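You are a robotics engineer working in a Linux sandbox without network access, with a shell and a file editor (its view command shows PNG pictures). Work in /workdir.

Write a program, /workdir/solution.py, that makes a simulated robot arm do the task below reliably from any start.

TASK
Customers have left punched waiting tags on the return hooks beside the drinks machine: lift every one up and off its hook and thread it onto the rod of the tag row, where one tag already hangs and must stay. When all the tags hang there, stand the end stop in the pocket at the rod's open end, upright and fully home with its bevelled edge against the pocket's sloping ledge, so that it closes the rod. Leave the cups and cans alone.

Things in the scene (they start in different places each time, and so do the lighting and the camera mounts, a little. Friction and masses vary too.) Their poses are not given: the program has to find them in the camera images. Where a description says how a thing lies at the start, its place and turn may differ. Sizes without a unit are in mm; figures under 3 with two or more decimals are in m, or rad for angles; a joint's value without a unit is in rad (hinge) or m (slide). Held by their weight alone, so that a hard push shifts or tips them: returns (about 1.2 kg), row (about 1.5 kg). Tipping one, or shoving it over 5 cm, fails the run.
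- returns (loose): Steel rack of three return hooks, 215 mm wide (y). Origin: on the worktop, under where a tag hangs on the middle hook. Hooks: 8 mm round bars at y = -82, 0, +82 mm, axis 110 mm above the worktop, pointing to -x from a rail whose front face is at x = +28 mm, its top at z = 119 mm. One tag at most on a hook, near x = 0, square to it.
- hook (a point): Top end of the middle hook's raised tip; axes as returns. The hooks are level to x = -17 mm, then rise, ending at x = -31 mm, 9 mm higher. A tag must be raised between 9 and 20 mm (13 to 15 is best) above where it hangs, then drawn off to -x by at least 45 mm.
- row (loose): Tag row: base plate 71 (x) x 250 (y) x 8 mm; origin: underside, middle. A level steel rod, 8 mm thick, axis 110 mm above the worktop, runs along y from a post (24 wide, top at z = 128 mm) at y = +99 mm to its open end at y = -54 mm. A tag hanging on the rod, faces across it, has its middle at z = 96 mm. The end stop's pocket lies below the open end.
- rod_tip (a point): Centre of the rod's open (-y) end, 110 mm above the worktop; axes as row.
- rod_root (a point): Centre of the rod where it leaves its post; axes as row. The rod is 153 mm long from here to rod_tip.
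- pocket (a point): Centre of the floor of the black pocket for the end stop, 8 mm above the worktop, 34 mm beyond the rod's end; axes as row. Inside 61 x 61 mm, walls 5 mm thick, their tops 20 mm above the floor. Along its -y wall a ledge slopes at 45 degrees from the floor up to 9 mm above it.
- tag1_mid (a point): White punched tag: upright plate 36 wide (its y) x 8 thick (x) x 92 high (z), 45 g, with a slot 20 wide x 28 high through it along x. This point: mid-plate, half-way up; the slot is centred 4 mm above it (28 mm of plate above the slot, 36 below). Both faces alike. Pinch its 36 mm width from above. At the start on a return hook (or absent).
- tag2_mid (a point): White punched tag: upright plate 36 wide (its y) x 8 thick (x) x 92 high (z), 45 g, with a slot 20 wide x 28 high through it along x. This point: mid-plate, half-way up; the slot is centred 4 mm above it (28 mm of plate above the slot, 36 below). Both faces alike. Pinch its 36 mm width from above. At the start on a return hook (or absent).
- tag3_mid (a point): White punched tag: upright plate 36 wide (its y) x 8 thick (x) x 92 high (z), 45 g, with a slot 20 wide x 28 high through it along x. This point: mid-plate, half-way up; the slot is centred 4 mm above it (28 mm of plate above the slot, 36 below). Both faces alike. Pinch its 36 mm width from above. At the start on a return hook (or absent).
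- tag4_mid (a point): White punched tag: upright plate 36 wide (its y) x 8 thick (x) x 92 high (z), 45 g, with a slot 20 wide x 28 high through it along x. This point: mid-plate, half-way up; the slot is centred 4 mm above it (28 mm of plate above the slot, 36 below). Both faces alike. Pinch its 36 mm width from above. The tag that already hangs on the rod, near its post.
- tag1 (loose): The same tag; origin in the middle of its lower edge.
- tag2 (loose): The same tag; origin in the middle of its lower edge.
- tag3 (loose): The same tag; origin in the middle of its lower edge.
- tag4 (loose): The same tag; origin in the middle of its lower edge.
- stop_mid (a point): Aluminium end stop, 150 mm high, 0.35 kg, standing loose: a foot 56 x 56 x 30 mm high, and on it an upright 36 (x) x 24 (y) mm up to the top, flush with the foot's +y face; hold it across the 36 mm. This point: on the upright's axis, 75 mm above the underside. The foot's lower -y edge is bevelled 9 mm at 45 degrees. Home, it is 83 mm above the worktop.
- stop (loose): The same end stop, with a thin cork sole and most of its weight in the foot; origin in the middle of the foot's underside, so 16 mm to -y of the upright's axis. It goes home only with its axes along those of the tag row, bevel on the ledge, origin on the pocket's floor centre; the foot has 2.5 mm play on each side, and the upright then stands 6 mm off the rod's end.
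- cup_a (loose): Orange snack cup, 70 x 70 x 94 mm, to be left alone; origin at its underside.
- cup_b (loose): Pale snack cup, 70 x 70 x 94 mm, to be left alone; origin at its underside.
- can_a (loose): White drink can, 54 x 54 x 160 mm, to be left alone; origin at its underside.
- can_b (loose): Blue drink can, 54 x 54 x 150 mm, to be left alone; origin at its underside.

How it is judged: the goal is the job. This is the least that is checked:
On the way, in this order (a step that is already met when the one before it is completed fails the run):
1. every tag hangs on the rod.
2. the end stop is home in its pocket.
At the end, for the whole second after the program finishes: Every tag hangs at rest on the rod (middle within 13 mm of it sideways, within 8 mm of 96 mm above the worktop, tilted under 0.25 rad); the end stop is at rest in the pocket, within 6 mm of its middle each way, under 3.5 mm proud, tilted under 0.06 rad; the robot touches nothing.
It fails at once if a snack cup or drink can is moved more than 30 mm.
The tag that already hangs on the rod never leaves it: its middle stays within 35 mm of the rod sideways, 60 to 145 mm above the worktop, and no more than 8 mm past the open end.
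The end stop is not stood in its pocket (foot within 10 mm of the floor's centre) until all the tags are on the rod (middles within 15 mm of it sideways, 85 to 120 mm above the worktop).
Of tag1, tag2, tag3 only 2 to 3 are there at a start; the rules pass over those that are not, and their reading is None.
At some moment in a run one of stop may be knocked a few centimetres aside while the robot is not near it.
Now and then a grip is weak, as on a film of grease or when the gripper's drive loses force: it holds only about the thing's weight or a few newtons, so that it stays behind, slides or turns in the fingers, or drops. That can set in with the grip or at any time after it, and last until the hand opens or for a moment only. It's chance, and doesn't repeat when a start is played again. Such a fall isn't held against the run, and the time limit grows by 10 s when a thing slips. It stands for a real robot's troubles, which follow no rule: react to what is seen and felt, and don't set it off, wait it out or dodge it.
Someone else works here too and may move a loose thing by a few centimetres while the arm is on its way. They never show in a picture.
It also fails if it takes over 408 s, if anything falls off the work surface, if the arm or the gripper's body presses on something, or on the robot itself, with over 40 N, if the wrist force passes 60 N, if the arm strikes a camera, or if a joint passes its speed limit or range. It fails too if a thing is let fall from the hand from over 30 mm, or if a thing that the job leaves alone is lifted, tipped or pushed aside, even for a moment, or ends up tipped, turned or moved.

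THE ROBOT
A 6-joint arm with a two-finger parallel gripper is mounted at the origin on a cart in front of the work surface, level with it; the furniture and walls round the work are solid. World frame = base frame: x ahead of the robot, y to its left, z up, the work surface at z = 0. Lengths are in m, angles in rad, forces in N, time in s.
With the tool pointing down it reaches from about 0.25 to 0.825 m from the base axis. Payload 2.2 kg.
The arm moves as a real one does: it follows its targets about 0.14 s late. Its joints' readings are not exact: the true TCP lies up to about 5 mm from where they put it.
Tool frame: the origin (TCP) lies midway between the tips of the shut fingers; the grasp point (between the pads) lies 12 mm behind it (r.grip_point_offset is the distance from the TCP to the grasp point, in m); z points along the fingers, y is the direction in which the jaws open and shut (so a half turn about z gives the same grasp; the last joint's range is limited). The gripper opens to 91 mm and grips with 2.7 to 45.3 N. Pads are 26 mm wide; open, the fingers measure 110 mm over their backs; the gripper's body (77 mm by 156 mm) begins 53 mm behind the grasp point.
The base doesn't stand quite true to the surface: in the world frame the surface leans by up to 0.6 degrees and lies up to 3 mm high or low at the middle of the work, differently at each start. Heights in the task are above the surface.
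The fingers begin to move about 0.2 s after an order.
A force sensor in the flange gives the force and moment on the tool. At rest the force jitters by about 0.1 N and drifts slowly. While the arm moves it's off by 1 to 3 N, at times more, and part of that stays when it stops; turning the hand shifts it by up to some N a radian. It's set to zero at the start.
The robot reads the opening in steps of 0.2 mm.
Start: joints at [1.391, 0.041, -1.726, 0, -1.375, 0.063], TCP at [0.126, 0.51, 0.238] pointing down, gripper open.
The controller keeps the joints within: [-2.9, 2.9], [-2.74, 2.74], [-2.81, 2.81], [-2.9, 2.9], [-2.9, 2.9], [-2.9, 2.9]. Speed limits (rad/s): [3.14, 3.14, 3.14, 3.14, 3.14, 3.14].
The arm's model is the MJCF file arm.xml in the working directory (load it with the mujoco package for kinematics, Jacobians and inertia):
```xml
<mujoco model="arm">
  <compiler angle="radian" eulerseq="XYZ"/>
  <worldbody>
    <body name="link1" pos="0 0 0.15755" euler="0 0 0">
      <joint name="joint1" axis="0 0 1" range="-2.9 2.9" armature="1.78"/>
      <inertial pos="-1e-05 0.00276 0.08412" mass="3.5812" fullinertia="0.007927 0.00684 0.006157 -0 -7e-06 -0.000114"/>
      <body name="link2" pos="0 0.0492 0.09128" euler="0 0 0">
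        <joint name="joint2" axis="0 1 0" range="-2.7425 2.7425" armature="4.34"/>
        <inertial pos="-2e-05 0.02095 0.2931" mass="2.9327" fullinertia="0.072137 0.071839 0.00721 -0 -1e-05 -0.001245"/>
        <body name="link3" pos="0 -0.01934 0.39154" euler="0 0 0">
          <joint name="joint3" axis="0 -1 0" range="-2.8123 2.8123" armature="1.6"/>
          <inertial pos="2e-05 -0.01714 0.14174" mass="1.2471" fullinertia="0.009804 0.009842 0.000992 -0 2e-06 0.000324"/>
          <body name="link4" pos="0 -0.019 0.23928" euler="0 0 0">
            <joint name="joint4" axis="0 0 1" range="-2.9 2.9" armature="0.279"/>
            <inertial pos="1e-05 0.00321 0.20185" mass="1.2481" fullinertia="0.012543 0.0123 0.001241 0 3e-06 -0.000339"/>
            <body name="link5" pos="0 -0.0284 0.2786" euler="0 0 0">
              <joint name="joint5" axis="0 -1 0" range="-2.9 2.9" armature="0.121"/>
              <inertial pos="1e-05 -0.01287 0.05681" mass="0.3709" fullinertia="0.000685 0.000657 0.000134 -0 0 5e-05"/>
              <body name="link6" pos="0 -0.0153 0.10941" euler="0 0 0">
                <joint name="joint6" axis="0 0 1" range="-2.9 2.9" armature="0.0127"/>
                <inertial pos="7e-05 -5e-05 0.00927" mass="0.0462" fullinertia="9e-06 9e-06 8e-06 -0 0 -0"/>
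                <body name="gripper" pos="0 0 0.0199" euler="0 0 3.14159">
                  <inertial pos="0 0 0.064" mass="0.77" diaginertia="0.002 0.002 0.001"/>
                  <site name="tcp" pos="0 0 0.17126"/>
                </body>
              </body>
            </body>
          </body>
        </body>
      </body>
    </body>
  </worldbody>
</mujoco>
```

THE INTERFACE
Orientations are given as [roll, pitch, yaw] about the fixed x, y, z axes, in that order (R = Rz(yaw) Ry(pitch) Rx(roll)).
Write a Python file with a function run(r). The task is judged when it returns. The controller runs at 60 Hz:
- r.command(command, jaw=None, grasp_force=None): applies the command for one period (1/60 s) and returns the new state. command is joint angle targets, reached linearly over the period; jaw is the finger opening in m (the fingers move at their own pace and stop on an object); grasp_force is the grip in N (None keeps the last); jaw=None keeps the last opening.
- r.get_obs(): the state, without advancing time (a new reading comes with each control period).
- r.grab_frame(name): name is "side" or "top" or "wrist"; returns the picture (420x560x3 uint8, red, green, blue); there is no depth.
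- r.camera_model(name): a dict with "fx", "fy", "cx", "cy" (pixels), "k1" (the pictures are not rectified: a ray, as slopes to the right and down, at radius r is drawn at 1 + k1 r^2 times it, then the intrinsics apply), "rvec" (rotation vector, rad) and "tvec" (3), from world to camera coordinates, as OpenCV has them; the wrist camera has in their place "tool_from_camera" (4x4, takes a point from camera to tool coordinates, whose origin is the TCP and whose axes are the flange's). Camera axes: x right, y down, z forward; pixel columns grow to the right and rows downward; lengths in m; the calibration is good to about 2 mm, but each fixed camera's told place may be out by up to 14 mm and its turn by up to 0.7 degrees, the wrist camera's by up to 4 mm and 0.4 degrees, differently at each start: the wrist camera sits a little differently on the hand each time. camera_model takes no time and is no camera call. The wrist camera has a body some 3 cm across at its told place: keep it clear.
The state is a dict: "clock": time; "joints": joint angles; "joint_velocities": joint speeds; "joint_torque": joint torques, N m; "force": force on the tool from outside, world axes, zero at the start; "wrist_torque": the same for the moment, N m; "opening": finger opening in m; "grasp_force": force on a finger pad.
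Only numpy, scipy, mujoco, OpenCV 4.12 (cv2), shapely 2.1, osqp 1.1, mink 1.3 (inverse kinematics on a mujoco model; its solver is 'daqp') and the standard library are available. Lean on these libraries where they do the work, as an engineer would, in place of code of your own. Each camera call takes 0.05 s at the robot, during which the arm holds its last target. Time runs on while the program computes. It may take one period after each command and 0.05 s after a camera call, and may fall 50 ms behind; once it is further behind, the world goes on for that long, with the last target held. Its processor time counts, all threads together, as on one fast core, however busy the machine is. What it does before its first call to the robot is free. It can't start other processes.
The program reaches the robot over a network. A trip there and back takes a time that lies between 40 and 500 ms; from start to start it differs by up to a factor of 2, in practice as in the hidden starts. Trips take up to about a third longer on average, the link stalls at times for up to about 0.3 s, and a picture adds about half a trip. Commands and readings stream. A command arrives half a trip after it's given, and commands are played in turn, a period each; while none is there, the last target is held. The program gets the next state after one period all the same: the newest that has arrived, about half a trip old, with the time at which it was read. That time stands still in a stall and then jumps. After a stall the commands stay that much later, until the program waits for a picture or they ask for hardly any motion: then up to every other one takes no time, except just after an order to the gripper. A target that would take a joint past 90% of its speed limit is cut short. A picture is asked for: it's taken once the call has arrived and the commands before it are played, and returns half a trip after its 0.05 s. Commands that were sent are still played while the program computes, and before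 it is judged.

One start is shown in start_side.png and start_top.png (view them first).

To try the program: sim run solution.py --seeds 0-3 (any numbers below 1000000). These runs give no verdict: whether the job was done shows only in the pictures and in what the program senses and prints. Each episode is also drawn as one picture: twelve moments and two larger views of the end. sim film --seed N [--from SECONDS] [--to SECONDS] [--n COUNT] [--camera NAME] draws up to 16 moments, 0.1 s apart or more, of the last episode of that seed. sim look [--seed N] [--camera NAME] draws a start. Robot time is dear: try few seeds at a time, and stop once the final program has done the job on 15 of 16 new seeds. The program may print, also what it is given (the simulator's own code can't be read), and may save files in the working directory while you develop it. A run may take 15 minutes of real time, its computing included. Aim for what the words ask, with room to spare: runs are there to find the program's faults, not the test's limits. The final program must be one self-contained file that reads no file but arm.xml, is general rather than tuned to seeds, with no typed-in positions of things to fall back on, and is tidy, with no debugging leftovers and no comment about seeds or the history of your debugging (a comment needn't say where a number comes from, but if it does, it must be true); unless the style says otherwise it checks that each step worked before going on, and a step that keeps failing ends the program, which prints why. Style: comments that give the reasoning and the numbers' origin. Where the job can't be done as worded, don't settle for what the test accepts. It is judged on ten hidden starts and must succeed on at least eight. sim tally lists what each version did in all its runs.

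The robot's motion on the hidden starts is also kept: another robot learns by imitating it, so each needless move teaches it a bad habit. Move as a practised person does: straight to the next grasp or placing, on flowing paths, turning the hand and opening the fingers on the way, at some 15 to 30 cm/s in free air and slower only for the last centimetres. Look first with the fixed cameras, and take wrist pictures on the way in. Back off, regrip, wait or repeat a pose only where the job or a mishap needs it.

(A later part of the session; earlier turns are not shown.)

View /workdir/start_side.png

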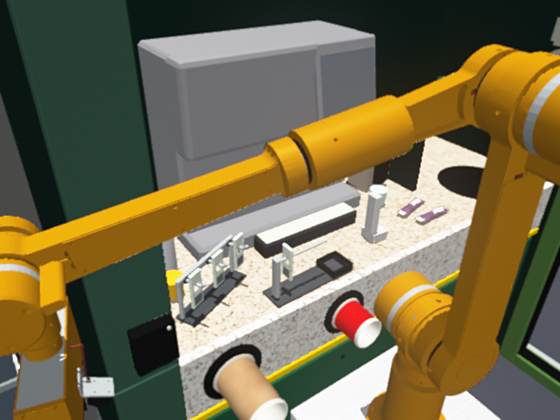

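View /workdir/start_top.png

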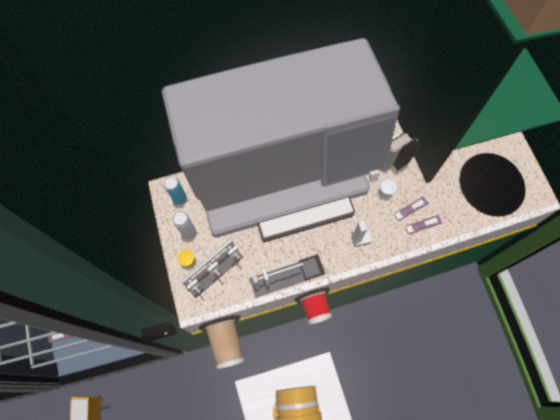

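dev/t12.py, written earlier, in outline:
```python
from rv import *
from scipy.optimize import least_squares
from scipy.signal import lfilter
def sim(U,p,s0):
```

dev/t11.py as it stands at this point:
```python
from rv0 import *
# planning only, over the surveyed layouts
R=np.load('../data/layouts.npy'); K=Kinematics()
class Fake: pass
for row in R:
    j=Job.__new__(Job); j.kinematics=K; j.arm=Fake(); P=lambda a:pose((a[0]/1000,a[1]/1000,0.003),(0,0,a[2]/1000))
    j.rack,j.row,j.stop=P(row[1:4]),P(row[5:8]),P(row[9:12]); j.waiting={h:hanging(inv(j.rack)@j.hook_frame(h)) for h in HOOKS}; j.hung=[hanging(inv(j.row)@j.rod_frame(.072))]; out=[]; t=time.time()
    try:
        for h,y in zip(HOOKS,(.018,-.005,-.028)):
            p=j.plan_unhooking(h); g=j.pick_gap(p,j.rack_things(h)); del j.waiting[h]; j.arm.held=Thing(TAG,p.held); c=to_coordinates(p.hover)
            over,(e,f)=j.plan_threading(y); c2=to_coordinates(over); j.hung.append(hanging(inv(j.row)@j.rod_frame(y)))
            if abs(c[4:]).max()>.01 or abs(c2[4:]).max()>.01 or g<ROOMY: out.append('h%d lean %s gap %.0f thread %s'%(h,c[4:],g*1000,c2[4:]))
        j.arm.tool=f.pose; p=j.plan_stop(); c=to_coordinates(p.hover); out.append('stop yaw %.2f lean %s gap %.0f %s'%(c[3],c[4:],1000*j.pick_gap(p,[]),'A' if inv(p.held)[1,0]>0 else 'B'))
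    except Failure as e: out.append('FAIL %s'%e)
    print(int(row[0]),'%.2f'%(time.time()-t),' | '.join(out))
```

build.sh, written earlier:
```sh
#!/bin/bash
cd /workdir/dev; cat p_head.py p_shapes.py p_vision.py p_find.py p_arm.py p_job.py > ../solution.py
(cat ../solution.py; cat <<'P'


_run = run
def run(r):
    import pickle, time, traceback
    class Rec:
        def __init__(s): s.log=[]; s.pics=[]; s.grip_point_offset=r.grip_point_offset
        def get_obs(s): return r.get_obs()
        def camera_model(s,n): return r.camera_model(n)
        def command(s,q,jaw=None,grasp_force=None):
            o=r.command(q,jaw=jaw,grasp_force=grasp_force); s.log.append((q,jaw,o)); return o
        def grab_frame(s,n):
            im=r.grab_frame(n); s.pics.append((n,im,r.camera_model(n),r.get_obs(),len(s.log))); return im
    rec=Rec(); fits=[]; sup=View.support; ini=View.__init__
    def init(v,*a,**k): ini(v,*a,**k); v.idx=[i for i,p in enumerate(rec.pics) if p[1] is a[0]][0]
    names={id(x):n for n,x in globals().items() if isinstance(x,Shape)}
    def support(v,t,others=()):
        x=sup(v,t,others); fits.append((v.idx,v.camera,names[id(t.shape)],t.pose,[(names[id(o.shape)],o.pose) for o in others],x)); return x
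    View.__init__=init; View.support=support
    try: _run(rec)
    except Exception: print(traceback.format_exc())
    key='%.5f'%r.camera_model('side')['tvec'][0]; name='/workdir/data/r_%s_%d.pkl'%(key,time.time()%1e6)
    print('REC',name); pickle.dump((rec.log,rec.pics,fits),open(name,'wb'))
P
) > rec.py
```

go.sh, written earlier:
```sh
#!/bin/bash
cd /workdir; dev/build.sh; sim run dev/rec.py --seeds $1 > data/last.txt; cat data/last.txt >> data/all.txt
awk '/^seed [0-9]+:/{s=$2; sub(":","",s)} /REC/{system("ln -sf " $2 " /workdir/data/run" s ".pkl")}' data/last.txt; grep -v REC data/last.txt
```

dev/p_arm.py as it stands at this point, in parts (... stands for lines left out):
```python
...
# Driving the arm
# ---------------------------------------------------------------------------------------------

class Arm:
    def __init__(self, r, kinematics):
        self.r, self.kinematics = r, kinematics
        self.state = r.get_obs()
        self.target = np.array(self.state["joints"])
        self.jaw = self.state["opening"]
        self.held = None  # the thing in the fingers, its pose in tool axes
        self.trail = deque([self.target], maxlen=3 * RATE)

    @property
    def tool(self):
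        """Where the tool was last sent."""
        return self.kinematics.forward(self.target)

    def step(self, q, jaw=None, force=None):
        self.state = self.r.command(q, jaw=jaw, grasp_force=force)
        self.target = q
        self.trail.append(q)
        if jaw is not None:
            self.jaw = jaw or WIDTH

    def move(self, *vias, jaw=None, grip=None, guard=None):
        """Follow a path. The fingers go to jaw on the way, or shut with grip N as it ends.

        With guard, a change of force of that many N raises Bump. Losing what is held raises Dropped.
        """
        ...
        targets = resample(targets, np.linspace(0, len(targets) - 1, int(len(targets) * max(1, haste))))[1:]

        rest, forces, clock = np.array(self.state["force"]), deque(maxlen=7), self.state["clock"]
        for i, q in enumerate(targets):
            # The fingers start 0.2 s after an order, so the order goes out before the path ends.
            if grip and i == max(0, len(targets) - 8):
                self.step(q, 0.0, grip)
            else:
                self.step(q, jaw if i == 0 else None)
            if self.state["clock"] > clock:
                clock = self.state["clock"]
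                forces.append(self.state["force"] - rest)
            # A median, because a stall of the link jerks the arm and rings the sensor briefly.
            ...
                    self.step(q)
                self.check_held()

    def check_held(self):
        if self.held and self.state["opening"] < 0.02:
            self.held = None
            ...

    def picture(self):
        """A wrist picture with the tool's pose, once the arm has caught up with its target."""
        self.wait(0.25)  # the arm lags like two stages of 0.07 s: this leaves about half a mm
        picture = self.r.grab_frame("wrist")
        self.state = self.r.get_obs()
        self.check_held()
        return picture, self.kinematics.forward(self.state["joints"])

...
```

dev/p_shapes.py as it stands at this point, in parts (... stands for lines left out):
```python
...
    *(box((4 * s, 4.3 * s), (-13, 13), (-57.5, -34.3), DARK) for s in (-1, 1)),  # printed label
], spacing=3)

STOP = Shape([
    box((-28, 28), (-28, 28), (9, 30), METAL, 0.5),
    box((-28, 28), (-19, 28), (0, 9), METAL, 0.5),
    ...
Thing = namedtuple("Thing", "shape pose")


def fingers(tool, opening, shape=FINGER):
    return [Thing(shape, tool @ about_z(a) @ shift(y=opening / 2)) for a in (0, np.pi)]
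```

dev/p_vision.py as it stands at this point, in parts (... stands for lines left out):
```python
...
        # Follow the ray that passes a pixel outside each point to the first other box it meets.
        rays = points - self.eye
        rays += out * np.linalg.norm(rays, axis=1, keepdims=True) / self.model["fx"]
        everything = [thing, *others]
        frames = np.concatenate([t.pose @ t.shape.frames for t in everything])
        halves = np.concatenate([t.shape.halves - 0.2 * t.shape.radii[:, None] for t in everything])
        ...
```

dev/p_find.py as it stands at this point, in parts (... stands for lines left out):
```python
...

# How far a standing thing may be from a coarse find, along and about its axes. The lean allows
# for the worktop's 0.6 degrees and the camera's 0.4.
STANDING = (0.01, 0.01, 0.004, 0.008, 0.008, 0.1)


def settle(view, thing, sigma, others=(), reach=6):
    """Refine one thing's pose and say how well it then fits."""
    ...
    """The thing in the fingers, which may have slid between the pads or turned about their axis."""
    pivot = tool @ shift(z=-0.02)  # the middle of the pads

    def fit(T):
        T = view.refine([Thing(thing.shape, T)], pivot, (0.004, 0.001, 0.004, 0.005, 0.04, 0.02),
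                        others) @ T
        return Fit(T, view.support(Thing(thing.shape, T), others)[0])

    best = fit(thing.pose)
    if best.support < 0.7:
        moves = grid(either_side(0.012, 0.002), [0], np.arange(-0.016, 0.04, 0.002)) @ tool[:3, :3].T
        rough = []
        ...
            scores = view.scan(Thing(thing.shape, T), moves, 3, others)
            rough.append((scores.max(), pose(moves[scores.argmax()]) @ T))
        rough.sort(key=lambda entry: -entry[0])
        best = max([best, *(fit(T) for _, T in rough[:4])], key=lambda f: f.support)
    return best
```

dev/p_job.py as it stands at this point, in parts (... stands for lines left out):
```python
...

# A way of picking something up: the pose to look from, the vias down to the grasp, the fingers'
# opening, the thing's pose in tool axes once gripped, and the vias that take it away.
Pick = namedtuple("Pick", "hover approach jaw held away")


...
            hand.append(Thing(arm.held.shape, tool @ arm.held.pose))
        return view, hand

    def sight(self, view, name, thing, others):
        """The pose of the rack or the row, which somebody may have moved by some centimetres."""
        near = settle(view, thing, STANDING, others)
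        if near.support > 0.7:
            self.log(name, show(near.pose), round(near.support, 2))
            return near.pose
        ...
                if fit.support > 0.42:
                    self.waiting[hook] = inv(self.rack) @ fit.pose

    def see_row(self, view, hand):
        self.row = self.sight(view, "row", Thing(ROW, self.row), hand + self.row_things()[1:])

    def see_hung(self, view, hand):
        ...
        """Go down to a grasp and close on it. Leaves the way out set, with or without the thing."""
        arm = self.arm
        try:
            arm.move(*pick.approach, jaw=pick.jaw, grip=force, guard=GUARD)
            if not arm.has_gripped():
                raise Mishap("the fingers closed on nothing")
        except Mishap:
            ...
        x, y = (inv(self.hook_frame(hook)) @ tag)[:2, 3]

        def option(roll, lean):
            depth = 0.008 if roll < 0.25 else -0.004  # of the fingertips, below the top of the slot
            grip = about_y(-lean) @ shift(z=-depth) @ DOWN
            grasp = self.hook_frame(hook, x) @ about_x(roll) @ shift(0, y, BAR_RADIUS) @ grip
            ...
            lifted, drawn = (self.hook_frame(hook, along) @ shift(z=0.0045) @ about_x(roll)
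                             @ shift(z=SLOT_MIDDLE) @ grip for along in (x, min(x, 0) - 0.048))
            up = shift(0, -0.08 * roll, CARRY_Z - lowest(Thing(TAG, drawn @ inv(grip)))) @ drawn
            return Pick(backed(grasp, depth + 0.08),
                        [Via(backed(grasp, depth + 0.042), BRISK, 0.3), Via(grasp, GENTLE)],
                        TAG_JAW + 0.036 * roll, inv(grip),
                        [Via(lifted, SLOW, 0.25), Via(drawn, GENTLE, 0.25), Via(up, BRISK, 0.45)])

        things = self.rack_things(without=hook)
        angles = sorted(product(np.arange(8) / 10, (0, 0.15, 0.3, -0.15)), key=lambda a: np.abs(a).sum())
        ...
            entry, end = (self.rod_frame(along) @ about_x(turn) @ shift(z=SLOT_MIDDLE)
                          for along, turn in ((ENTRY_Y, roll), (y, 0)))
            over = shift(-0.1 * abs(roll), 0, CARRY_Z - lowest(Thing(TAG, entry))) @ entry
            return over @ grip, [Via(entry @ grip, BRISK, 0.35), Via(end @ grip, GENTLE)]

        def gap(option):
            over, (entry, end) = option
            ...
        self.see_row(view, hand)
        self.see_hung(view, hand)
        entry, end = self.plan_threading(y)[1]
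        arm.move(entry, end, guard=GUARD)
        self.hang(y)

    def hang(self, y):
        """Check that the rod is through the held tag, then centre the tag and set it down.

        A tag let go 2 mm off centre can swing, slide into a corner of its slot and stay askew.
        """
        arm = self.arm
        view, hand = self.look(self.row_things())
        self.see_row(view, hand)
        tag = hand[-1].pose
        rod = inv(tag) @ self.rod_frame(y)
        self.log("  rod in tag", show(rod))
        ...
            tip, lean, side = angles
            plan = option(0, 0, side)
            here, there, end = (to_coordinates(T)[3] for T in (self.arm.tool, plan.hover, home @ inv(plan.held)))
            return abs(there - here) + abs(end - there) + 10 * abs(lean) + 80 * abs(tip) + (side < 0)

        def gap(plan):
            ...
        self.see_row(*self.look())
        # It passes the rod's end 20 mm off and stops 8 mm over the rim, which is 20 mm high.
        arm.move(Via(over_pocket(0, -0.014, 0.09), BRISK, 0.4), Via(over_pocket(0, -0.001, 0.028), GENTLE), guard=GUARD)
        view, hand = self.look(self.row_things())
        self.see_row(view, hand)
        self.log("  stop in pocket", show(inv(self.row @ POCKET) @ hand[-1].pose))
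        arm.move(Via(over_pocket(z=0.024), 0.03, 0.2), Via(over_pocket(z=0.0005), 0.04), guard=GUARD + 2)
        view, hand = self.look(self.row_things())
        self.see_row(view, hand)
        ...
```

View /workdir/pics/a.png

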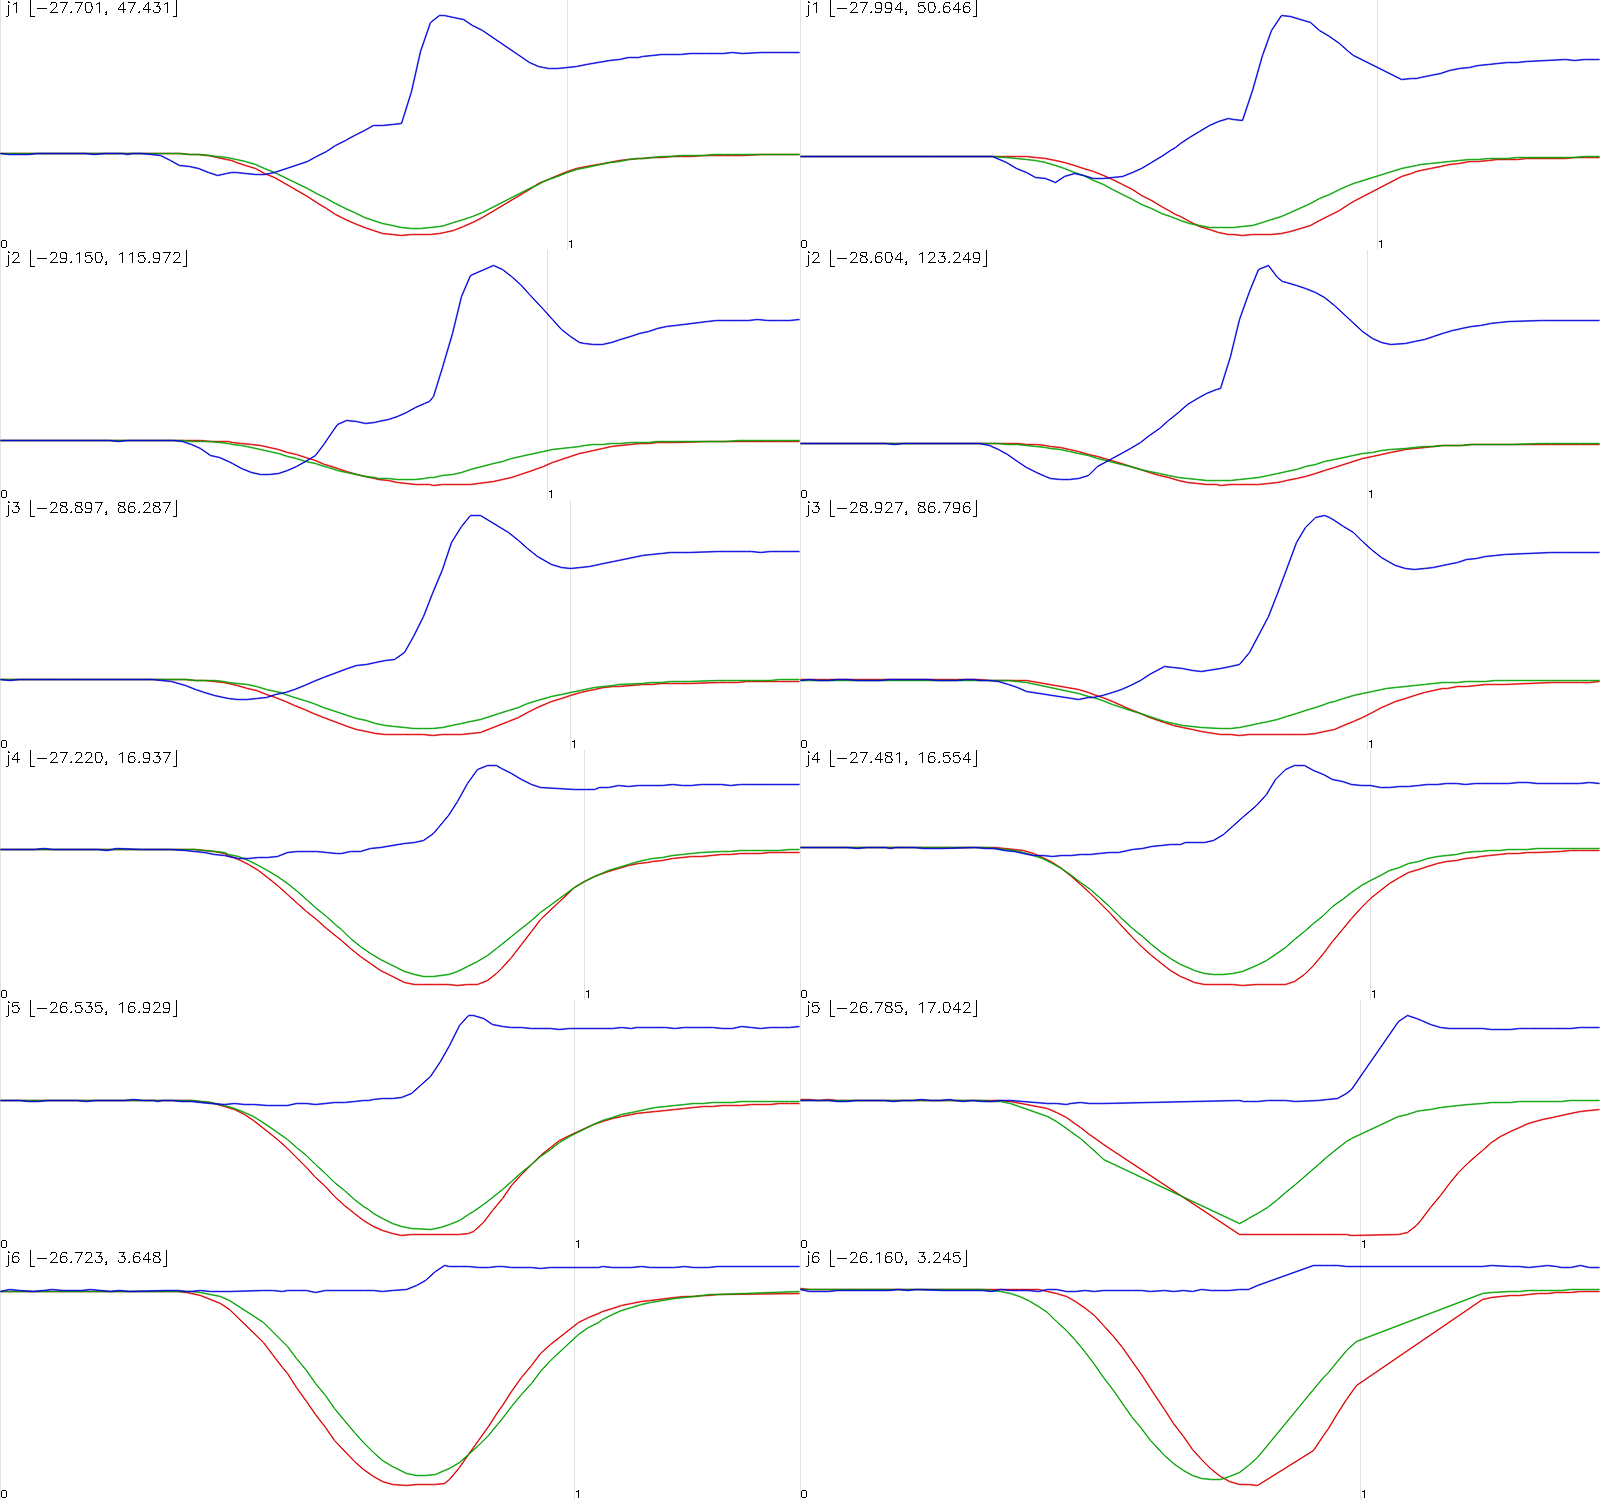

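```bash
cd /workdir/dev; cat > t13.py <<'E'
from t12 import *
def sim1(u,tau1,tau2,delta,Ti,td,s0,m):
    t=np.arange(len(u)*4)*dt; y=np.interp(t,np.arange(len(u))/60,u)-u[0]
    for tau in(tau1,tau2): a=np.exp(-dt/abs(tau)); y=lfilter([1-a],[1,-a],y)
    vr=np.gradient(y,dt); q=v=0.; I=s0*delta; out=[]
    for r,w in zip(y,vr):
        e=r-q; I+=e*dt/Ti; f=m*v/dt+e+I+td*w; v=(f-min(max(f,-delta),delta))/(m/dt+td+dt); q+=v*dt; out.append(q)
    return t,np.array(out)+u[0]
D=[]
for f in sorted(glob.glob('../data/p2_*')):
    out,Q,C,m,row=pickle.load(open(f,'rb')); D.append(build(Q,[o[4] for o in out]))
for k in range(6):
    segs=[(d[2*k+1],-1) for d in D]+[(d[2*k],np.sign(0)) for d in D]
    def f(p):
        R=[]
        for i,((U,t,r),s0) in enumerate(segs):
            if np.diff(t).max()>.09 and np.ptp(r[:,k][max(0,np.diff(t).argmax()):][:2])>.002: continue
            ts,y=sim1(U[:,k],p[0],p[1],p[2]*1e-3,p[3],p[4],s0 or p[10+i-2],p[5]*1e-3); R.append(1000*(np.interp(t-t[0]-p[6+i],ts,y)-r[:,k]))
        return np.concatenate(R)
    s=min((least_squares(f,[.1,.02,d0,.15,.03,.5,.3,.3,.3,.3,0,0],bounds=([.005,.005,.1,.02,0,0,.1,.1,.1,.1,-1,-1],[.2,.2,20,2,.3,10,.7,.7,.7,.7,1,1]),loss='soft_l1',f_scale=.2,diff_step=1e-3) for d0 in(1,4)),key=lambda s:s.cost)
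    print(k+1,np.round(s.x,3).tolist(),'rms',np.std(s.fun).round(2),len(s.fun))
E
python t13.py
```

```text
1 [0.005, 0.108, 2.603, 0.277, 0.098, 3.044, 0.285, 0.343, 0.305, 0.312, -1.0, -1.0] rms 0.24 340
2 [0.06, 0.059, 4.833, 0.226, 0.078, 2.457, 0.336, 0.302, 0.296, 0.297, 0.122, 0.979] rms 0.57 340
3 [0.074, 0.041, 6.486, 0.238, 0.06, 1.922, 0.266, 0.298, 0.262, 0.327, 0.647, 1.0] rms 0.28 255
4 [0.104, 0.02, 5.235, 0.206, 0.06, 1.697, 0.279, 0.3, 0.3, 0.3, 0.0, 0.0] rms 0.57 170
5 [0.063, 0.063, 4.973, 0.208, 0.007, 0.478, 0.276, 0.172, 0.264, 0.3, 1.0, 0.0] rms 0.79 170
6 [0.076, 0.04, 1.567, 0.252, 0.006, 0.03, 0.272, 0.3, 0.3, 0.3, 0.0, 0.0] rms 0.02 85
```

```bash
cd /workdir/dev; python - <<'E'
def sub(f,*pairs):
    s=open(f).read()
    for a,b in zip(pairs[::2],pairs[1::2]):
        assert a in s,(f,a); s=s.replace(a,b)
    open(f,'w').write(s)
sub('p_arm.py','''class Arm:
    def __init__(self, r, kinematics):''','''# A joint that reverses sticks until its servo has built up the torque to beat friction, which
# bends a short move by up to 4 mm. Fitted to the joints' responses: friction as the servo error
# that balances it (rad, of which 85% is used), and the time in which the integrator takes over.
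FRICTION = 0.85 * np.array([2.6, 4.8, 6.5, 5.2, 5.0, 1.6]) * 1e-3
INTEGRAL_TIME = 0.23


class Arm:
    def __init__(self, r, kinematics):''',
'''        self.trail = deque([self.target], maxlen=3 * RATE)
''','''        self.trail = deque([self.target], maxlen=3 * RATE)
        self.heading = np.zeros(6)  # which way each joint last turned, -1 to 1
        self.integrated = np.zeros(6)  # how much of that the servo's integrator has taken up
''',
'''        self.state = self.r.command(q, jaw=jaw, grasp_force=force)
''','''        """Send one target, with a fading nudge for each joint that has reversed."""
        self.heading = np.clip(self.heading + (q - self.target) / 2e-4, -1, 1)
        self.integrated += (self.heading - self.integrated) / (INTEGRAL_TIME * RATE)
        nudge = FRICTION * (self.heading - self.integrated)
        self.state = self.r.command(q + nudge, jaw=jaw, grasp_force=force)
''',
'''        self.wait(0.25)  # the arm lags like two stages of 0.07 s: this leaves about half a mm
''','''        self.wait(0.25)  # the arm lags like two stages of 0.07 s: this leaves about half a mm
        self.integrated = self.heading.copy()  # a nudge must not stand while the target is held
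        self.step(self.target)
''',
'''    def move(self, *vias, jaw=None, grip=None, guard=None):
        """Follow a path. The fingers go to jaw on the way, or shut with grip N as it ends.
''','''    def move(self, *vias, jaw=None, grip=None, guard=None):
        """Follow a path. The fingers go to jaw on the way, and shut with grip N as it ends.
''',
'''            else:
                self.step(q, jaw if i == 0 else None)
''','''            else:
                self.step(q, jaw if i == jaw_at else None)
''',
'''        for i, q in enumerate(targets):
            # The fingers start''','''        jaw_at = 0 if grip else min(20, len(targets) - 1)  # after a release: once clear of the thing
        for i, q in enumerate(targets):
            # The fingers start''',
'''    def check_held(self):''','''    def close_while_moving(self, goal, seconds, force):
        """Shut the fingers to the usual width in step with a short straight move, then grip."""
        start, opening = self.tool, self.jaw
        for share in np.linspace(0, 1, round(seconds * RATE)):
            self.step(self.kinematics.inverse(between(start, goal, share), self.target),
                      opening + share * (WIDTH - opening), force)
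        self.step(self.target, 0.0)

    def check_held(self):''')
sub('p_shapes.py','''STOP = Shape([''','''# As something in the way a tag counts as solid: what shows through a slot only misleads.
TAG_SLAB = Shape([box((-4.5, 4.5), (-18.5, 18.5), (-64, 28.5), WHITE)], spacing=50)

STOP = Shape([''','''def fingers(tool''','''def solid(things):
    return [Thing(TAG_SLAB, t.pose) if t.shape is TAG else t for t in things]


def fingers(tool''')
sub('p_vision.py',"everything = [thing, *others]","everything = [thing, *solid(others)]")
sub('p_find.py','''    def fit(T):
        T = view.refine([Thing(thing.shape, T)], pivot, (0.004, 0.001, 0.004, 0.005, 0.04, 0.02),
                        others) @ T
        return Fit(T, view.support(Thing(thing.shape, T), others)[0])

    best = fit(thing.pose)
    if best.support < 0.7:''','''    def fit(T, slack=1.0):
        sigma = slack * np.array((0.004, 0.001, 0.004, 0.005, 0.04, 0.02))
        T = view.refine([Thing(thing.shape, T)], pivot, sigma, others) @ T
        return Fit(T, view.support(Thing(thing.shape, T), others)[0])

    # Without a slip it is where it was to a millimetre or two, which is more than the picture
    # can tell of its depth. Another pose is believed only if it fits clearly better.
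    best = fit(thing.pose, 0.15)
    if best.support < 0.8:''','''        best = max([best, *(fit(T) for _, T in rough[:4])], key=lambda f: f.support)
''','''        slipped = max(map(fit, [thing.pose, *(T for _, T in rough[:4])]), key=lambda f: f.support)
        if slipped.support > best.support + 0.15:
            return slipped
''')
sub('p_job.py','''Pick = namedtuple("Pick", "hover approach jaw held away")''','''Pick = namedtuple("Pick", "hover approach jaw held away closed_at", defaults=(None,))''',
'''            arm.move(*pick.approach, jaw=pick.jaw, grip=force, guard=GUARD)
''','''            if pick.closed_at is None:
                arm.move(*pick.approach, jaw=pick.jaw, grip=force, guard=GUARD)
            else:
                arm.move(*pick.approach, jaw=pick.jaw, guard=GUARD)
                arm.close_while_moving(pick.closed_at, 0.7, force)
''',
'''depth = 0.008 if roll < 0.25 else -0.004 ''','''depth = 0.008 if roll < 0.25 else -0.007 ''',
'''            return Pick(backed(grasp, depth + 0.08),
                        [Via(backed(grasp, depth + 0.042), BRISK, 0.3), Via(grasp, GENTLE)],
                        TAG_JAW + 0.036 * roll, inv(grip),
                        [Via(lifted, SLOW, 0.25), Via(drawn, GENTLE, 0.25), Via(up, BRISK, 0.45)])
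''','''            # The top corner, 18 mm aside of the hook and 32 over it, climbs along the pad as the
            # tag turns. It would wedge instead of sliding, so the hand starts low and climbs with it.
            wide, high = (apply(about_x(-roll), (0, 0.018, 0.032)))[1:]
            climb = 1.25 * (0.032 - high)
            return Pick(backed(grasp, depth + 0.08),
                        [Via(backed(grasp, depth + 0.042), BRISK, 0.3), Via(backed(grasp, -climb), GENTLE)],
                        2 * wide + 0.012 if roll > 0.25 else TAG_JAW, inv(grip),
                        [Via(lifted, SLOW, 0.25), Via(drawn, GENTLE, 0.25), Via(up, BRISK, 0.45)],
                        grasp if roll else None)
''',
'''    def sight(self, view, name, thing, others):
        """The pose of the rack or the row, which somebody may have moved by some centimetres."""
        near = settle(view, thing, STANDING, others)
        if near.support > 0.7:''','''    def sight(self, view, name, thing, others, close_up=False):
        """The pose of the rack or the row, which somebody may have moved by some centimetres.

        A close-up follows a look of a moment before and shows less, so it only adjusts that one.
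        """
        near = settle(view, thing, JUST_SEEN if close_up else STANDING, others)
        if near.support > (0.5 if close_up else 0.7):''',
'''    def see_row(self, view, hand):
        self.row = self.sight(view, "row", Thing(ROW, self.row), hand + self.row_things()[1:])''','''    def see_row(self, view, hand, close_up=False):
        self.row = self.sight(view, "row", Thing(ROW, self.row), hand + self.row_things()[1:], close_up)''',
'''            return over @ grip, [Via(entry @ grip, BRISK, 0.35), Via(end @ grip, GENTLE)]
''','''            return over @ grip, [Via(entry @ grip, BRISK, 0.35), Via(end @ grip, GENTLE, 0.3)]
''',
'''        arm.move(entry, end, guard=GUARD)
''','''        arm.move(entry, end, Via(self.letting_go(y), SLOW), guard=GUARD)
''',
'''    def hang(self, y):''','''    def letting_go(self, y):
        """The tool's pose for hanging the held tag: 1.5 mm high, the doubt in the height."""
        return shift(z=0.0015) @ hanging(self.rod_frame(y)) @ inv(self.arm.held.pose)

    def hang(self, y):''',
'''        view, hand = self.look(self.row_things())
        self.see_row(view, hand)
        tag = hand[-1].pose
        rod = inv(tag) @ self.rod_frame(y)
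        self.log("  rod in tag", show(rod))
        aside, down = (rod[:3, 3] - rod[:3, 0] * rod[0, 3] / rod[0, 0])[1:]
        if not (abs(aside) < 0.009 and -0.027 < down < 0.002):
            raise Mishap("the rod is not through the tag's slot")
        rest = hanging(self.rod_frame(y))
        arm.move(Via(rest @ inv(arm.held.pose), SLOW))
        arm.release(TAG_JAW)
        self.hung.append(inv(self.row) @ rest)
''','''        view, hand = self.look(self.row_things())
        self.see_row(view, hand, close_up=True)
        rod = inv(hand[-1].pose) @ self.rod_frame(y)
        self.log("  rod in tag", show(rod), show(inv(arm.tool) @ self.kinematics.forward(arm.state["joints"])))
        aside, down = (rod[:3, 3] - rod[:3, 0] * rod[0, 3] / rod[0, 0])[1:]
        if not (abs(aside) < 0.009 and -0.027 < down < 0.002):
            raise Mishap("the rod is not through the tag's slot")
        # Judged where the hand is heading: it may still be creeping the last half millimetre.
        error = (inv(self.rod_frame(y)) @ arm.tool @ arm.held.pose)[1:3, 3] - (0, BAR_RADIUS)
        self.log("  error", error * 1000)
        if abs(error[0]) > 0.001 or error[1] > 0.004:
            arm.move(Via(self.letting_go(y), SLOW))
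            arm.wait(0.15)
        self.hung.append(hanging(inv(self.row) @ self.rod_frame(y)))
        arm.release(WIDTH + 0.01)  # a narrow gap, so that the fingers check any swing
''',
'''        view, hand = self.look(self.row_things())
        self.see_row(view, hand)
        self.log("  stop in pocket"''','''        view, hand = self.look(self.row_things())
        self.see_row(view, hand, close_up=True)
        self.log("  stop in pocket"''',
'''over_pocket(z=0.0005)''','''over_pocket(z=0.001)''',
''' + 80 * abs(tip) + (side < 0)''',''' + 80 * abs(tip) + 20 * (side > 0 and lean > 0)''')
sub('p_find.py','''STANDING = (0.01, 0.01, 0.004, 0.008, 0.008, 0.1)
''','''STANDING = (0.01, 0.01, 0.004, 0.008, 0.008, 0.1)
JUST_SEEN = (0.002, 0.002, 0.001, 0.003, 0.003, 0.005)  # from the look before, a hand's breadth away
''')
E
cp /dev/null /dev/null; cat > sub.py <<'E'
def sub(f,*pairs):
    s=open(f).read()
    for a,b in zip(pairs[::2],pairs[1::2]):
        assert a in s,(f,a); s=s.replace(a,b)
    open(f,'w').write(s)
E
./build.sh; python t11.py | grep -E "FAIL|lean \[ ?0.[3-9]|gap [0-7]"; ./go.sh 0,1,102,146
```

```text
102 0.04 h82 lean [ 0.49 -0.11] gap 7 thread [-0. -0.] | stop yaw 0.61 lean [-0. -0.] gap 8 B
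120 0.04 h82 lean [ 0.5  -0.04] gap 7 thread [-0. -0.] | stop yaw 1.07 lean [-0. -0.] gap 8 A
139 0.03 h82 lean [0.48 0.14] gap 8 thread [-0. -0.] | stop yaw -0.60 lean [-0.  0.] gap 8 B
146 0.03 FAIL no room to thread a tag
seed 0: stopped at 42.04 s: the arm or the gripper's body pressed on something with over 40 N (arm wrist1 on coffee_machine_1_c3) (42.04 s, 0.67 s of it while the program computed)
  peaks (forces smoothed over 0.04 s; joint_speed as a share of its limit): {'wrist_N': 6.73, 'joint_speed': 0.69}
  printed:
    5.3 rack searched [ 467.1   10.9    7.7    6.5    1.2 -188.4] 0.71 0.2
    5.3   hook -82 [  1.1   0.2  -0.2   4.6  -3.7 -12.6] 0.82
    5.3   hook 0 [-4.8 -0.1 -0.6  0.5 -0.6 -4.8] 0.86
    5.3   hook 82 [ 5.3 -0.  -0.3  7.9 -1.8 11.6] 0.8
    5.3 grasp [ 462.5   11.   113.7    6.5    1.2 -188.4]
    10.3   held [-0.  -0.1 -0.1 -0.1 -0.8  0. ] 0.93 15.0 0.0358 [-1.6  0.5 -0.3]
    10.3 row [ 475.3 -248.9    3.4   -1.    -4.    96. ] 0.96
    10.3   hung 0 [75.9 -0.  -0.  -0.1  2.3 -1.7] 0.78
    12.7   held [-0.  -0.   0.1 -0.  -1.7  0.1] 0.9 15.0 0.0358 [-3.6  1.1  6.8]
    12.7 row [ 475.9 -245.6    3.6   -0.6   -4.5   95.1] 0.8
    12.7   rod in tag [ 3.7 -0.6 -6.7  0.3 -0.4 -1.4] [-0.6  0.1 -1.3 -0.6 -1.8 -0.4]
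    12.7   error [0.76728376 1.34735757]
    16.0 rack [ 464.3   10.8    6.8    6.8    4.1 -191.5] 0.8
    16.0   hook -82 [ 1.  -0.  -0.6 -0.3 -4.3 -2.1] 0.82
    16.0   hook 0 [   8.8    3.5    0.  -125.8  -13.   -30.2] 0.18
    16.0 grasp [ 450.   -70.7  112.2    6.8    4.1 -191.5]
    20.9   held [ 1.3 -0.1 -0.3 -0.1 -7.8  0.1] 0.9 15.0 0.0358 [-2.   0.4 -0. ]
    20.9 row [ 475.5 -248.7    3.4   -1.2   -4.6   96. ] 0.95
    20.9   hung 0 [75.9 -0.1 -0.  -0.6  0.2 -1.7] 0.65
    20.9   hung 1 [15.   0.8 -0.1  1.9 -6.4 -0.1] 0.65
    23.2   held [-0.1  0.   0.1  0.  -0.2  0. ] 0.89 15.0 0.0358 [-1.8  0.1  0.4]
    23.2 row [ 475.6 -246.     3.8    0.9   -4.3   94.8] 0.68
    23.2   rod in tag [ 2.8 -0.4 -5.4  0.3 -2.6 -1.3] [-0.3 -0.  -0.3 -0.1 -0.7 -0.1]
    23.2   error [0.36577469 1.1236135 ]
    26.6 rack [ 465.6   11.7    6.     8.6    4.3 -194.5] 0.79
    26.6   hook 0 [  9.8  -6.7  -2.  335.3 -12.4  11.6] 0.16
    26.6   hook 82 [ 5.4 -0.2 -0.2  2.8 -3.2 -0.6] 0.86
    26.6 grasp [ 487.1   90.   112.6    8.6    4.3 -194.5]
    32.3   held [ 0.2 -0.   0.3 -0.  -7.1  0.2] 0.92 15.0 0.0358 [-1.6  0.6 -0.7]
    32.3 row [ 475.4 -248.9    3.4   -0.3   -4.5   96.2] 0.95
    32.3   hung 0 [75.6 -0.1 -0.  -0.3  0.7  1.6] 0.67
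    32.3   hung 1 [ 14.8   0.4  -0.  -14.2  -3.2  -3.6] 0.65
    32.3   hung 2 [ -7.   -0.5   0.1 -52.6  -1.5  -8.6] 0.82
    34.4   held [-0.2  0.   0.1  0.  -0.2  0.2] 0.96 15.0 0.0358 [-1.8  0.2  0.7]
    34.4 row [ 475.6 -246.8    3.3    0.4   -4.7   95.2] 0.93
    34.4   rod in tag [ 2.1 -0.1 -5.9  0.1 -0.5 -1.5] [ 0.1  0.2 -0.1 -0.3 -0.  -0.2]
    34.4   error [0.28797856 1.80075391]
    36.4 row [ 475.5 -246.9    3.7    2.5   -4.1   95.4] 0.83
    36.4   hung 0 [76.1  0.   0.2 -1.2  2.8  2.9] 0.65
    36.4   hung 1 [ 15.2   0.4   0.2 -17.5   0.8  -4.7] 0.68
    36.4   hung 2 [ -6.9   0.3   0.5 -17.9   3.3  -8.4] 0.73
    36.4   hung 3 [-30.1   0.1   0.7  -8.3  -0.2  -2.4] 0.85
    36.4 bowed
    40.5 stop [ 540.4 -468.     7.7   -0.     0.  1682.8] [ 545.6 -467.8   -0.5   -3.3   -3.6 1683.6] 0.92
    40.5 grasp [  530.7  -482.3   107.     -3.7   182.  -3023.2]
seed 1: ran (49.96 s, 0.7 s of it while the program computed)
  peaks (forces smoothed over 0.04 s; joint_speed as a share of its limit): {'wrist_N': 7.78, 'joint_speed': 0.44}
  printed:
    5.8 rack searched [ 428.2 -251.5    6.1   -5.2   17.1 -380. ] 0.69 0.18
    5.8   hook -82 [-0.7 -0.   0.1  3.9 -4.8  4.7] 0.59
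    5.8   hook 0 [ 3.8 -0.3 -0.1  5.9 -2.8  2.9] 0.82
    5.8 grasp [ 399.1 -327.2  112.7   -5.2   17.1 -380. ]
    10.7   held [-0.4  0.  -0.1  0.1 -1.9  0.4] 0.81 15.0 0.0358 [ 0.7  0.6 -0.6]
    10.7 row [436.5  76.    3.   -0.8   1.2 -30.9] 0.86
    10.7   hung 0 [74.  0.  0.  0.  0.  0.] 0.0
    13.2   held [-0.1 -0.   0.   0.  -0.8  0.1] 0.88 15.0 0.0358 [0.8 0.2 2.3]
    13.2 row [436.4  76.2   3.    0.4   1.  -32.2] 0.7
    13.2   rod in tag [-0.   0.6 -5.9  0.8  0.2 -1. ] [ 0.1  0.6 -0.5 -1.1  0.5  0.4]
    13.2   error [-0.06429781  1.43342724]
    16.4 rack [ 427.3 -251.9    6.1   -4.2   21.5 -382.7] 0.74
    16.4   hook -82 [  9.1  -6.6  -2.  342.3  -6.4  12.4] 0.12
    16.4   hook 0 [ 3.6 -0.  -0.3  7.8 -5.5  0.4] 0.64
    16.4   hook 82 [-4.8 -0.2 -0.1 10.9 -3.   9.9] 0.87
    16.4 grasp [ 432.9 -253.3  112.    -4.2   21.5 -382.7]
    21.3   held [ 0.2  0.2 -0.1  0.3 -5.   0.4] 0.8 15.0 0.0358 [ 0.9  0.5 -0.6]
    21.3 row [436.8  76.1   2.5  -1.6   0.5 -29.7] 0.87
    21.3   hung 0 [73.6 -0.2 -0.  -2.2  0.4 -1.8] 0.56
    21.3   hung 1 [18.1 -0.5  0.  36.6 -0.8 -6.7] 0.63
    23.6   held [-0.1 -0.   0.  -0.   0.4  0.2] 0.88 15.0 0.0358 [1.5 0.8 3.6]
    23.6 row [436.4  75.6   3.4  -1.5   0.6 -31.3] 0.69
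    23.6   rod in tag [-0.7  1.4 -5.5  2.   0.6 -1.2] [ 0.4  1.  -0.9 -1.9  1.1  0.5]
    23.6   error [-0.42397604  0.61354796]
    26.8 rack [ 427.9 -251.2    5.9   -0.4   23.8 -383.6] 0.74
    26.8   hook 0 [ 12.2  -7.3  -2.2 346.9  14.6  -0. ] 0.18
    26.8   hook 82 [-4.9 -0.  -0.2  5.3 -5.1  4. ] 0.81
    26.8 grasp [ 456.5 -173.8  111.6   -0.4   23.8 -383.6]
    31.6   held [ 0.1  0.1 -0.   0.2 -5.8  0.3] 0.81 15.0 0.0358 [0.2 0.1 0.1]
    31.6 row [436.1  75.1   1.6  -2.3   1.8 -31. ] 0.85
    31.6   hung 0 [73.5 -2.2 -0.1 42.   0.1  4.2] 0.47
    31.6   hung 1 [18.2 -0.5  0.  37.  -7.7 -0.4] 0.63
    31.6   hung 2 [-4.7 -1.7 -0.1 57.7  1.7  5.7] 0.9
    33.7   held [-0.2 -0.   0.1 -0.   0.1  0. ] 0.9 15.0 0.0358 [-1.2  1.2  7.7]
    33.7 row [436.3  74.9   2.1  -2.1   0.3 -31.9] 0.91
    33.7   rod in tag [-0.4  0.7 -6.5  0.4  0.2 -0.9] [ 0.3  0.8 -1.4 -1.8  0.5  0.1]
    33.7   error [0.07322577 1.09885858]
    35.6 row [436.4  75.8   4.    2.3   0.8 -32.5] 0.8
    35.6   hung 0 [73.7  0.   0.1 -1.3  2.1  4.2] 0.63
    35.6   hung 1 [18.3 -0.5  0.1 29.7  0.6 -0.3] 0.71
    35.6   hung 2 [-4.3 -1.4  0.2 66.9  0.8  4.3] 0.83
    35.6   hung 3 [-28.   -0.8   0.5  79.7   1.6  10.4] 0.83
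    38.7 stop [ 412.3 -478.     6.1   -0.     0.   -47.1] [ 416.8 -482.2    2.3   -6.3    3.8    7.1] 0.87
    38.7 grasp [ 417.1 -465.5  107.2   -1.9    8.  1577.9]
    43.9   held [-0.1  0.2  0.2  3.4  0.4 -0. ] 0.78 25.0 0.036 [ 1.1 -0.2 -3.1]
    43.9 row [435.2  75.3   2.7   0.4   2.  -33.1] 0.84
    45.6   held [ 0.   0.1  0.3  1.9  0.1 -0.1] 0.81 25.0 0.036 [ 1.3  0.8 -3.2]
    45.6 row [436.1  75.3   2.9   0.2   0.8 -32.7] 0.85
    45.6   stop in pocket [-0.7 -1.  28.2  2.1  1.1 -0.5]
    47.2   held [-0.  -0.1  0.3  0.3  0.1 -0.2] 0.87 25.0 0.036 [ 0.5  0.7 -2.9]
    47.2 row [436.1  74.7   2.7   0.2   0.  -32. ] 0.89
    47.2   stop in pocket [-0.1  0.6  1.5  0.3  0.9 -0.8]
    48.4 done
seed 102: ran (40.55 s, 0.83 s of it while the program computed)
  peaks (forces smoothed over 0.04 s; joint_speed as a share of its limit): {'wrist_N': 29.87, 'joint_speed': 0.6}; upsets: ['stop was moved 26 mm at 9.6 s']
  printed:
    4.5 rack searched [ 508.1  158.5    4.4    3.5    1.1 -192.5] 0.73 0.09
    4.5   hook -82 [  9.   -3.4  -0.7 251.4  -6.9  -9.5] 0.27
    4.5   hook 0 [ 1.  -0.2 -0.1  1.8 -5.  -8.2] 0.88
    4.5   hook 82 [ -2.3   0.5   0.5  -2.8  -6.9 -26.2] 0.77
    4.5 grasp [ 509.1  157.7  110.4    3.5    1.1 -192.5]
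    10.0   held [-0.2  0.  -0.   0.  -3.1  0.3] 0.77 15.0 0.0358 [-0.3  1.1 -0.5]
    10.0 row [ 435.7 -220.     0.3    1.3   -8.7   31. ] 0.89
    10.0   hung 0 [74.8  0.   0.  -0.6  3.  -5.2] 0.73
    12.5   held [-0.1 -0.   0.2 -0.  -1.8  0.1] 0.89 15.0 0.0358 [-1.6  0.2  4.3]
    12.5 row [ 434.8 -217.1    0.1    1.8   -9.2   30.6] 0.73
    12.5   rod in tag [ 3.3  1.1 -5.9 -0.9  0.7 -0.8] [-0.3  0.1 -0.1  0.4 -0.6 -0.2]
    12.5   error [-0.9302896   1.77952882]
    15.7 rack [ 508.9  157.5    4.2    2.4   -1.6 -197.2] 0.75
    15.7   hook -82 [  7.9  -6.8  -2.1 331.1   9.6 -27.6] 0.17
    15.7   hook 0 [  12.3    6.4   -2.  -332.1   -2.   -23.5] 0.15
    15.7   hook 82 [ -2.4   0.    0.9  21.8  -4.3 -29.5] 0.74
    15.7 grasp [ 522.9  240.3  110.3  500.7  -50.9 -192.6]
    23.4   held [ 0.5  0.1  0.1  0.1 -3.6  0.1] 0.25 14.4 0.0384 [ 0.2  0.4 -0.6]
    23.4 row [ 435.4 -219.4   -0.4    2.1   -9.1   32.2] 0.86
    23.4   hung 0 [75.3 -0.   0.  -0.9  4.3  0.7] 0.75
    23.4   hung 1 [15.  -0.5  0.  91.9 -1.6 -7.5] 0.72
    25.6   held [  0.1  -1.1  12.7  -1.  231.9  -1.1] 0.5 14.4 0.0384 [-1.5 -0.2  1.4]
    25.6 row [ 434.7 -217.3    0.4    2.7   -9.4   31.4] 0.72
    25.6   rod in tag [   6.5    1.9  -16.8    1.  -234.2   -0.7] [-0.4  0.1 -0.5 -0.1 -1.7 -1. ]
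    25.6   error [-1.76232161 13.40997423]
    28.0 row [ 434.9 -217.9    0.2    6.8   -9.2   29.4] 0.86
    28.0   hung 0 [75.3  0.1  0.3 -2.1  7.3  3.7] 0.79
    28.0   hung 1 [15.3 -0.3  0.  97.7  1.4 10.6] 0.81
    28.0   hung 2 [ -7.6  -8.6  -2.6 349.6  11.2 -19.1] 0.43
    29.9 stop [ 418.6 -419.8    4.4    0.     0.  2203.5] [ 392.  -413.2   -2.2   15.3    7.3 2193.8] 0.76
    29.9 grasp [ 380.4 -422.6  103.     4.7   13.2  623.1]
    34.5   held [ 0.1  0.4  0.4  0.4 -0.4  0.7] 0.73 24.9 0.036 [ 0.6  0.2 -2.8]
    34.5 row [ 433.4 -216.     1.3    6.    -6.1   28. ] 0.82
    36.2   held [ 0.  -0.5  0.5 -3.8 -0.3  0.1] 0.85 24.9 0.036 [ 0.4  0.3 -2.8]
    36.2 row [ 433.1 -216.4    0.9    6.4   -6.    29.5] 0.79
    36.2   stop in pocket [ 0.9 -0.6 28.9 -2.8 -1.5 -2. ]
    37.8   held [ 0.  -0.2  0.5 -1.3 -0.3  0.3] 0.84 24.9 0.036 [ 0.3  0.3 -3.4]
    37.8 row [ 433.1 -216.2    0.5    6.7   -5.9   30. ] 0.91
    37.8   stop in pocket [ 0.3 -0.1  1.9 -1.7 -0.4  0.5]
    38.9 done
seed 146: ran (33.4 s, 0.86 s of it while the program computed)
  peaks (forces smoothed over 0.04 s; joint_speed as a share of its limit): {'wrist_N': 2.38, 'joint_speed': 0.67}
  printed:
    5.0 rack searched [ 453.4  159.     2.7   -4.3   11.5 -291.1] 0.65 0.51
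    5.0   hook -82 [  1.7   0.3  -0.2  -2.7 -12.5   7.8] 0.68
    5.0   hook 0 [  13.3    6.7   -2.1 -343.6    4.1  -23. ] 0.15
    5.0 grasp [ 432.9   80.5  109.1   -4.3   11.5 -291.1]
    10.1   held [-0.2 -0.2 -0.1 -0.3 -5.9  0.2] 0.84 15.0 0.0358 [ 1.5 -0.9  0.1]
    10.1 row [ 501.4 -157.7    4.1   -1.9    3.2   93.3] 0.8
    10.1   hung 0 [68.8 -0.1  0.  -3.1  3.2 -3.3] 0.82
    12.5   held [-0.  -0.1  0.1 -0.2 -2.1 -0. ] 0.8 15.0 0.0358 [ 1.3 -0.5  1. ]
    12.5 row [ 500.9 -155.4    3.3   -3.9   -0.1   90.6] 0.63
    12.5   rod in tag [ 2.7  0.8 -6.6 -2.7  4.3 -2.3] [-0.1  0.1 -0.2 -0.4  0.   0.3]
    12.5   error [-0.70997631  2.44952728]
    16.0 rack searched [ 452.1  157.9    2.9   -6.8   14.4 -292.9] 0.69 0.69
    16.0   hook -82 [  9.9  -5.   -1.7 331.9  -4.    3.3] 0.21
    16.0   hook 0 [   9.2    6.7   -1.6 -281.3   -1.7   -2.2] 0.2
    16.0   hook 82 [ -4.3  -0.5   0.6  10.5  -8.8 -23. ] 0.73
    16.0 grasp [ 473.8  239.9  107.9  489.6  -59.1 -290.3]
    22.1   held [  0.6  -0.8  16.5   7.4 350.3 -33.5] 0.39 14.4 0.0379 [1.6 0.1 0.7]
    22.1 row [ 501.7 -158.     3.6   -4.1    2.4   92.6] 0.79
    22.1   hung 0 [68.8  0.1  0.1 -2.8  1.9 -5.1] 0.83
    22.1   hung 1 [ 14.8   0.1   0.1  57.7   2.4 -13.9] 0.8
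    24.5   held [ 0.3  0.  -0.  -0.  -0.1 -0.1] 0.33 14.4 0.0379 [ 1.9 -1.1  1. ]
    24.5 row [ 500.8 -156.1    3.3   -4.4   -0.3   90.3] 0.68
    24.5   rod in tag [ 2.3  1.3 -6.1 -2.1 -0.4 -2.7] [-0.2  0.2 -0.3 -0.6 -0.9 -0.4]
    24.5   error [-1.08246783  1.8006682 ]
    26.9 row [ 501.2 -155.8    3.    -5.1   -1.6   91.4] 0.81
    26.9   hung 0 [69.3  0.2  0.  -1.  -1.8 -6.3] 0.88
    26.9   hung 1 [14.5 -0.7  0.1 39.4 -0.2  1. ] 0.77
    26.9   hung 2 [-4.4 -1.5  0.1 10.8  3.5 12. ] 0.8
    26.9 bowed
    30.2 stop [ 502.4 -397.8    2.7   -0.     0.  -178.6] [ 498.6 -397.8    5.2   -3.3   -0.5 -198.4] 0.97
    30.2 grasp [  501.1  -384.7   110.4  -179.1  -147.9 -1762.4]
    Stopped: no room to travel
seed 0 drawn, picture: /workdir/pics/film_24_0.png
seed 1 drawn, picture: /workdir/pics/film_24_1.png
seed 102 drawn, picture: /workdir/pics/film_24_102.png
seed 146 drawn, picture: /workdir/pics/film_24_146.png
4 run
cp: '/dev/null' and '/dev/null' are the same file
```

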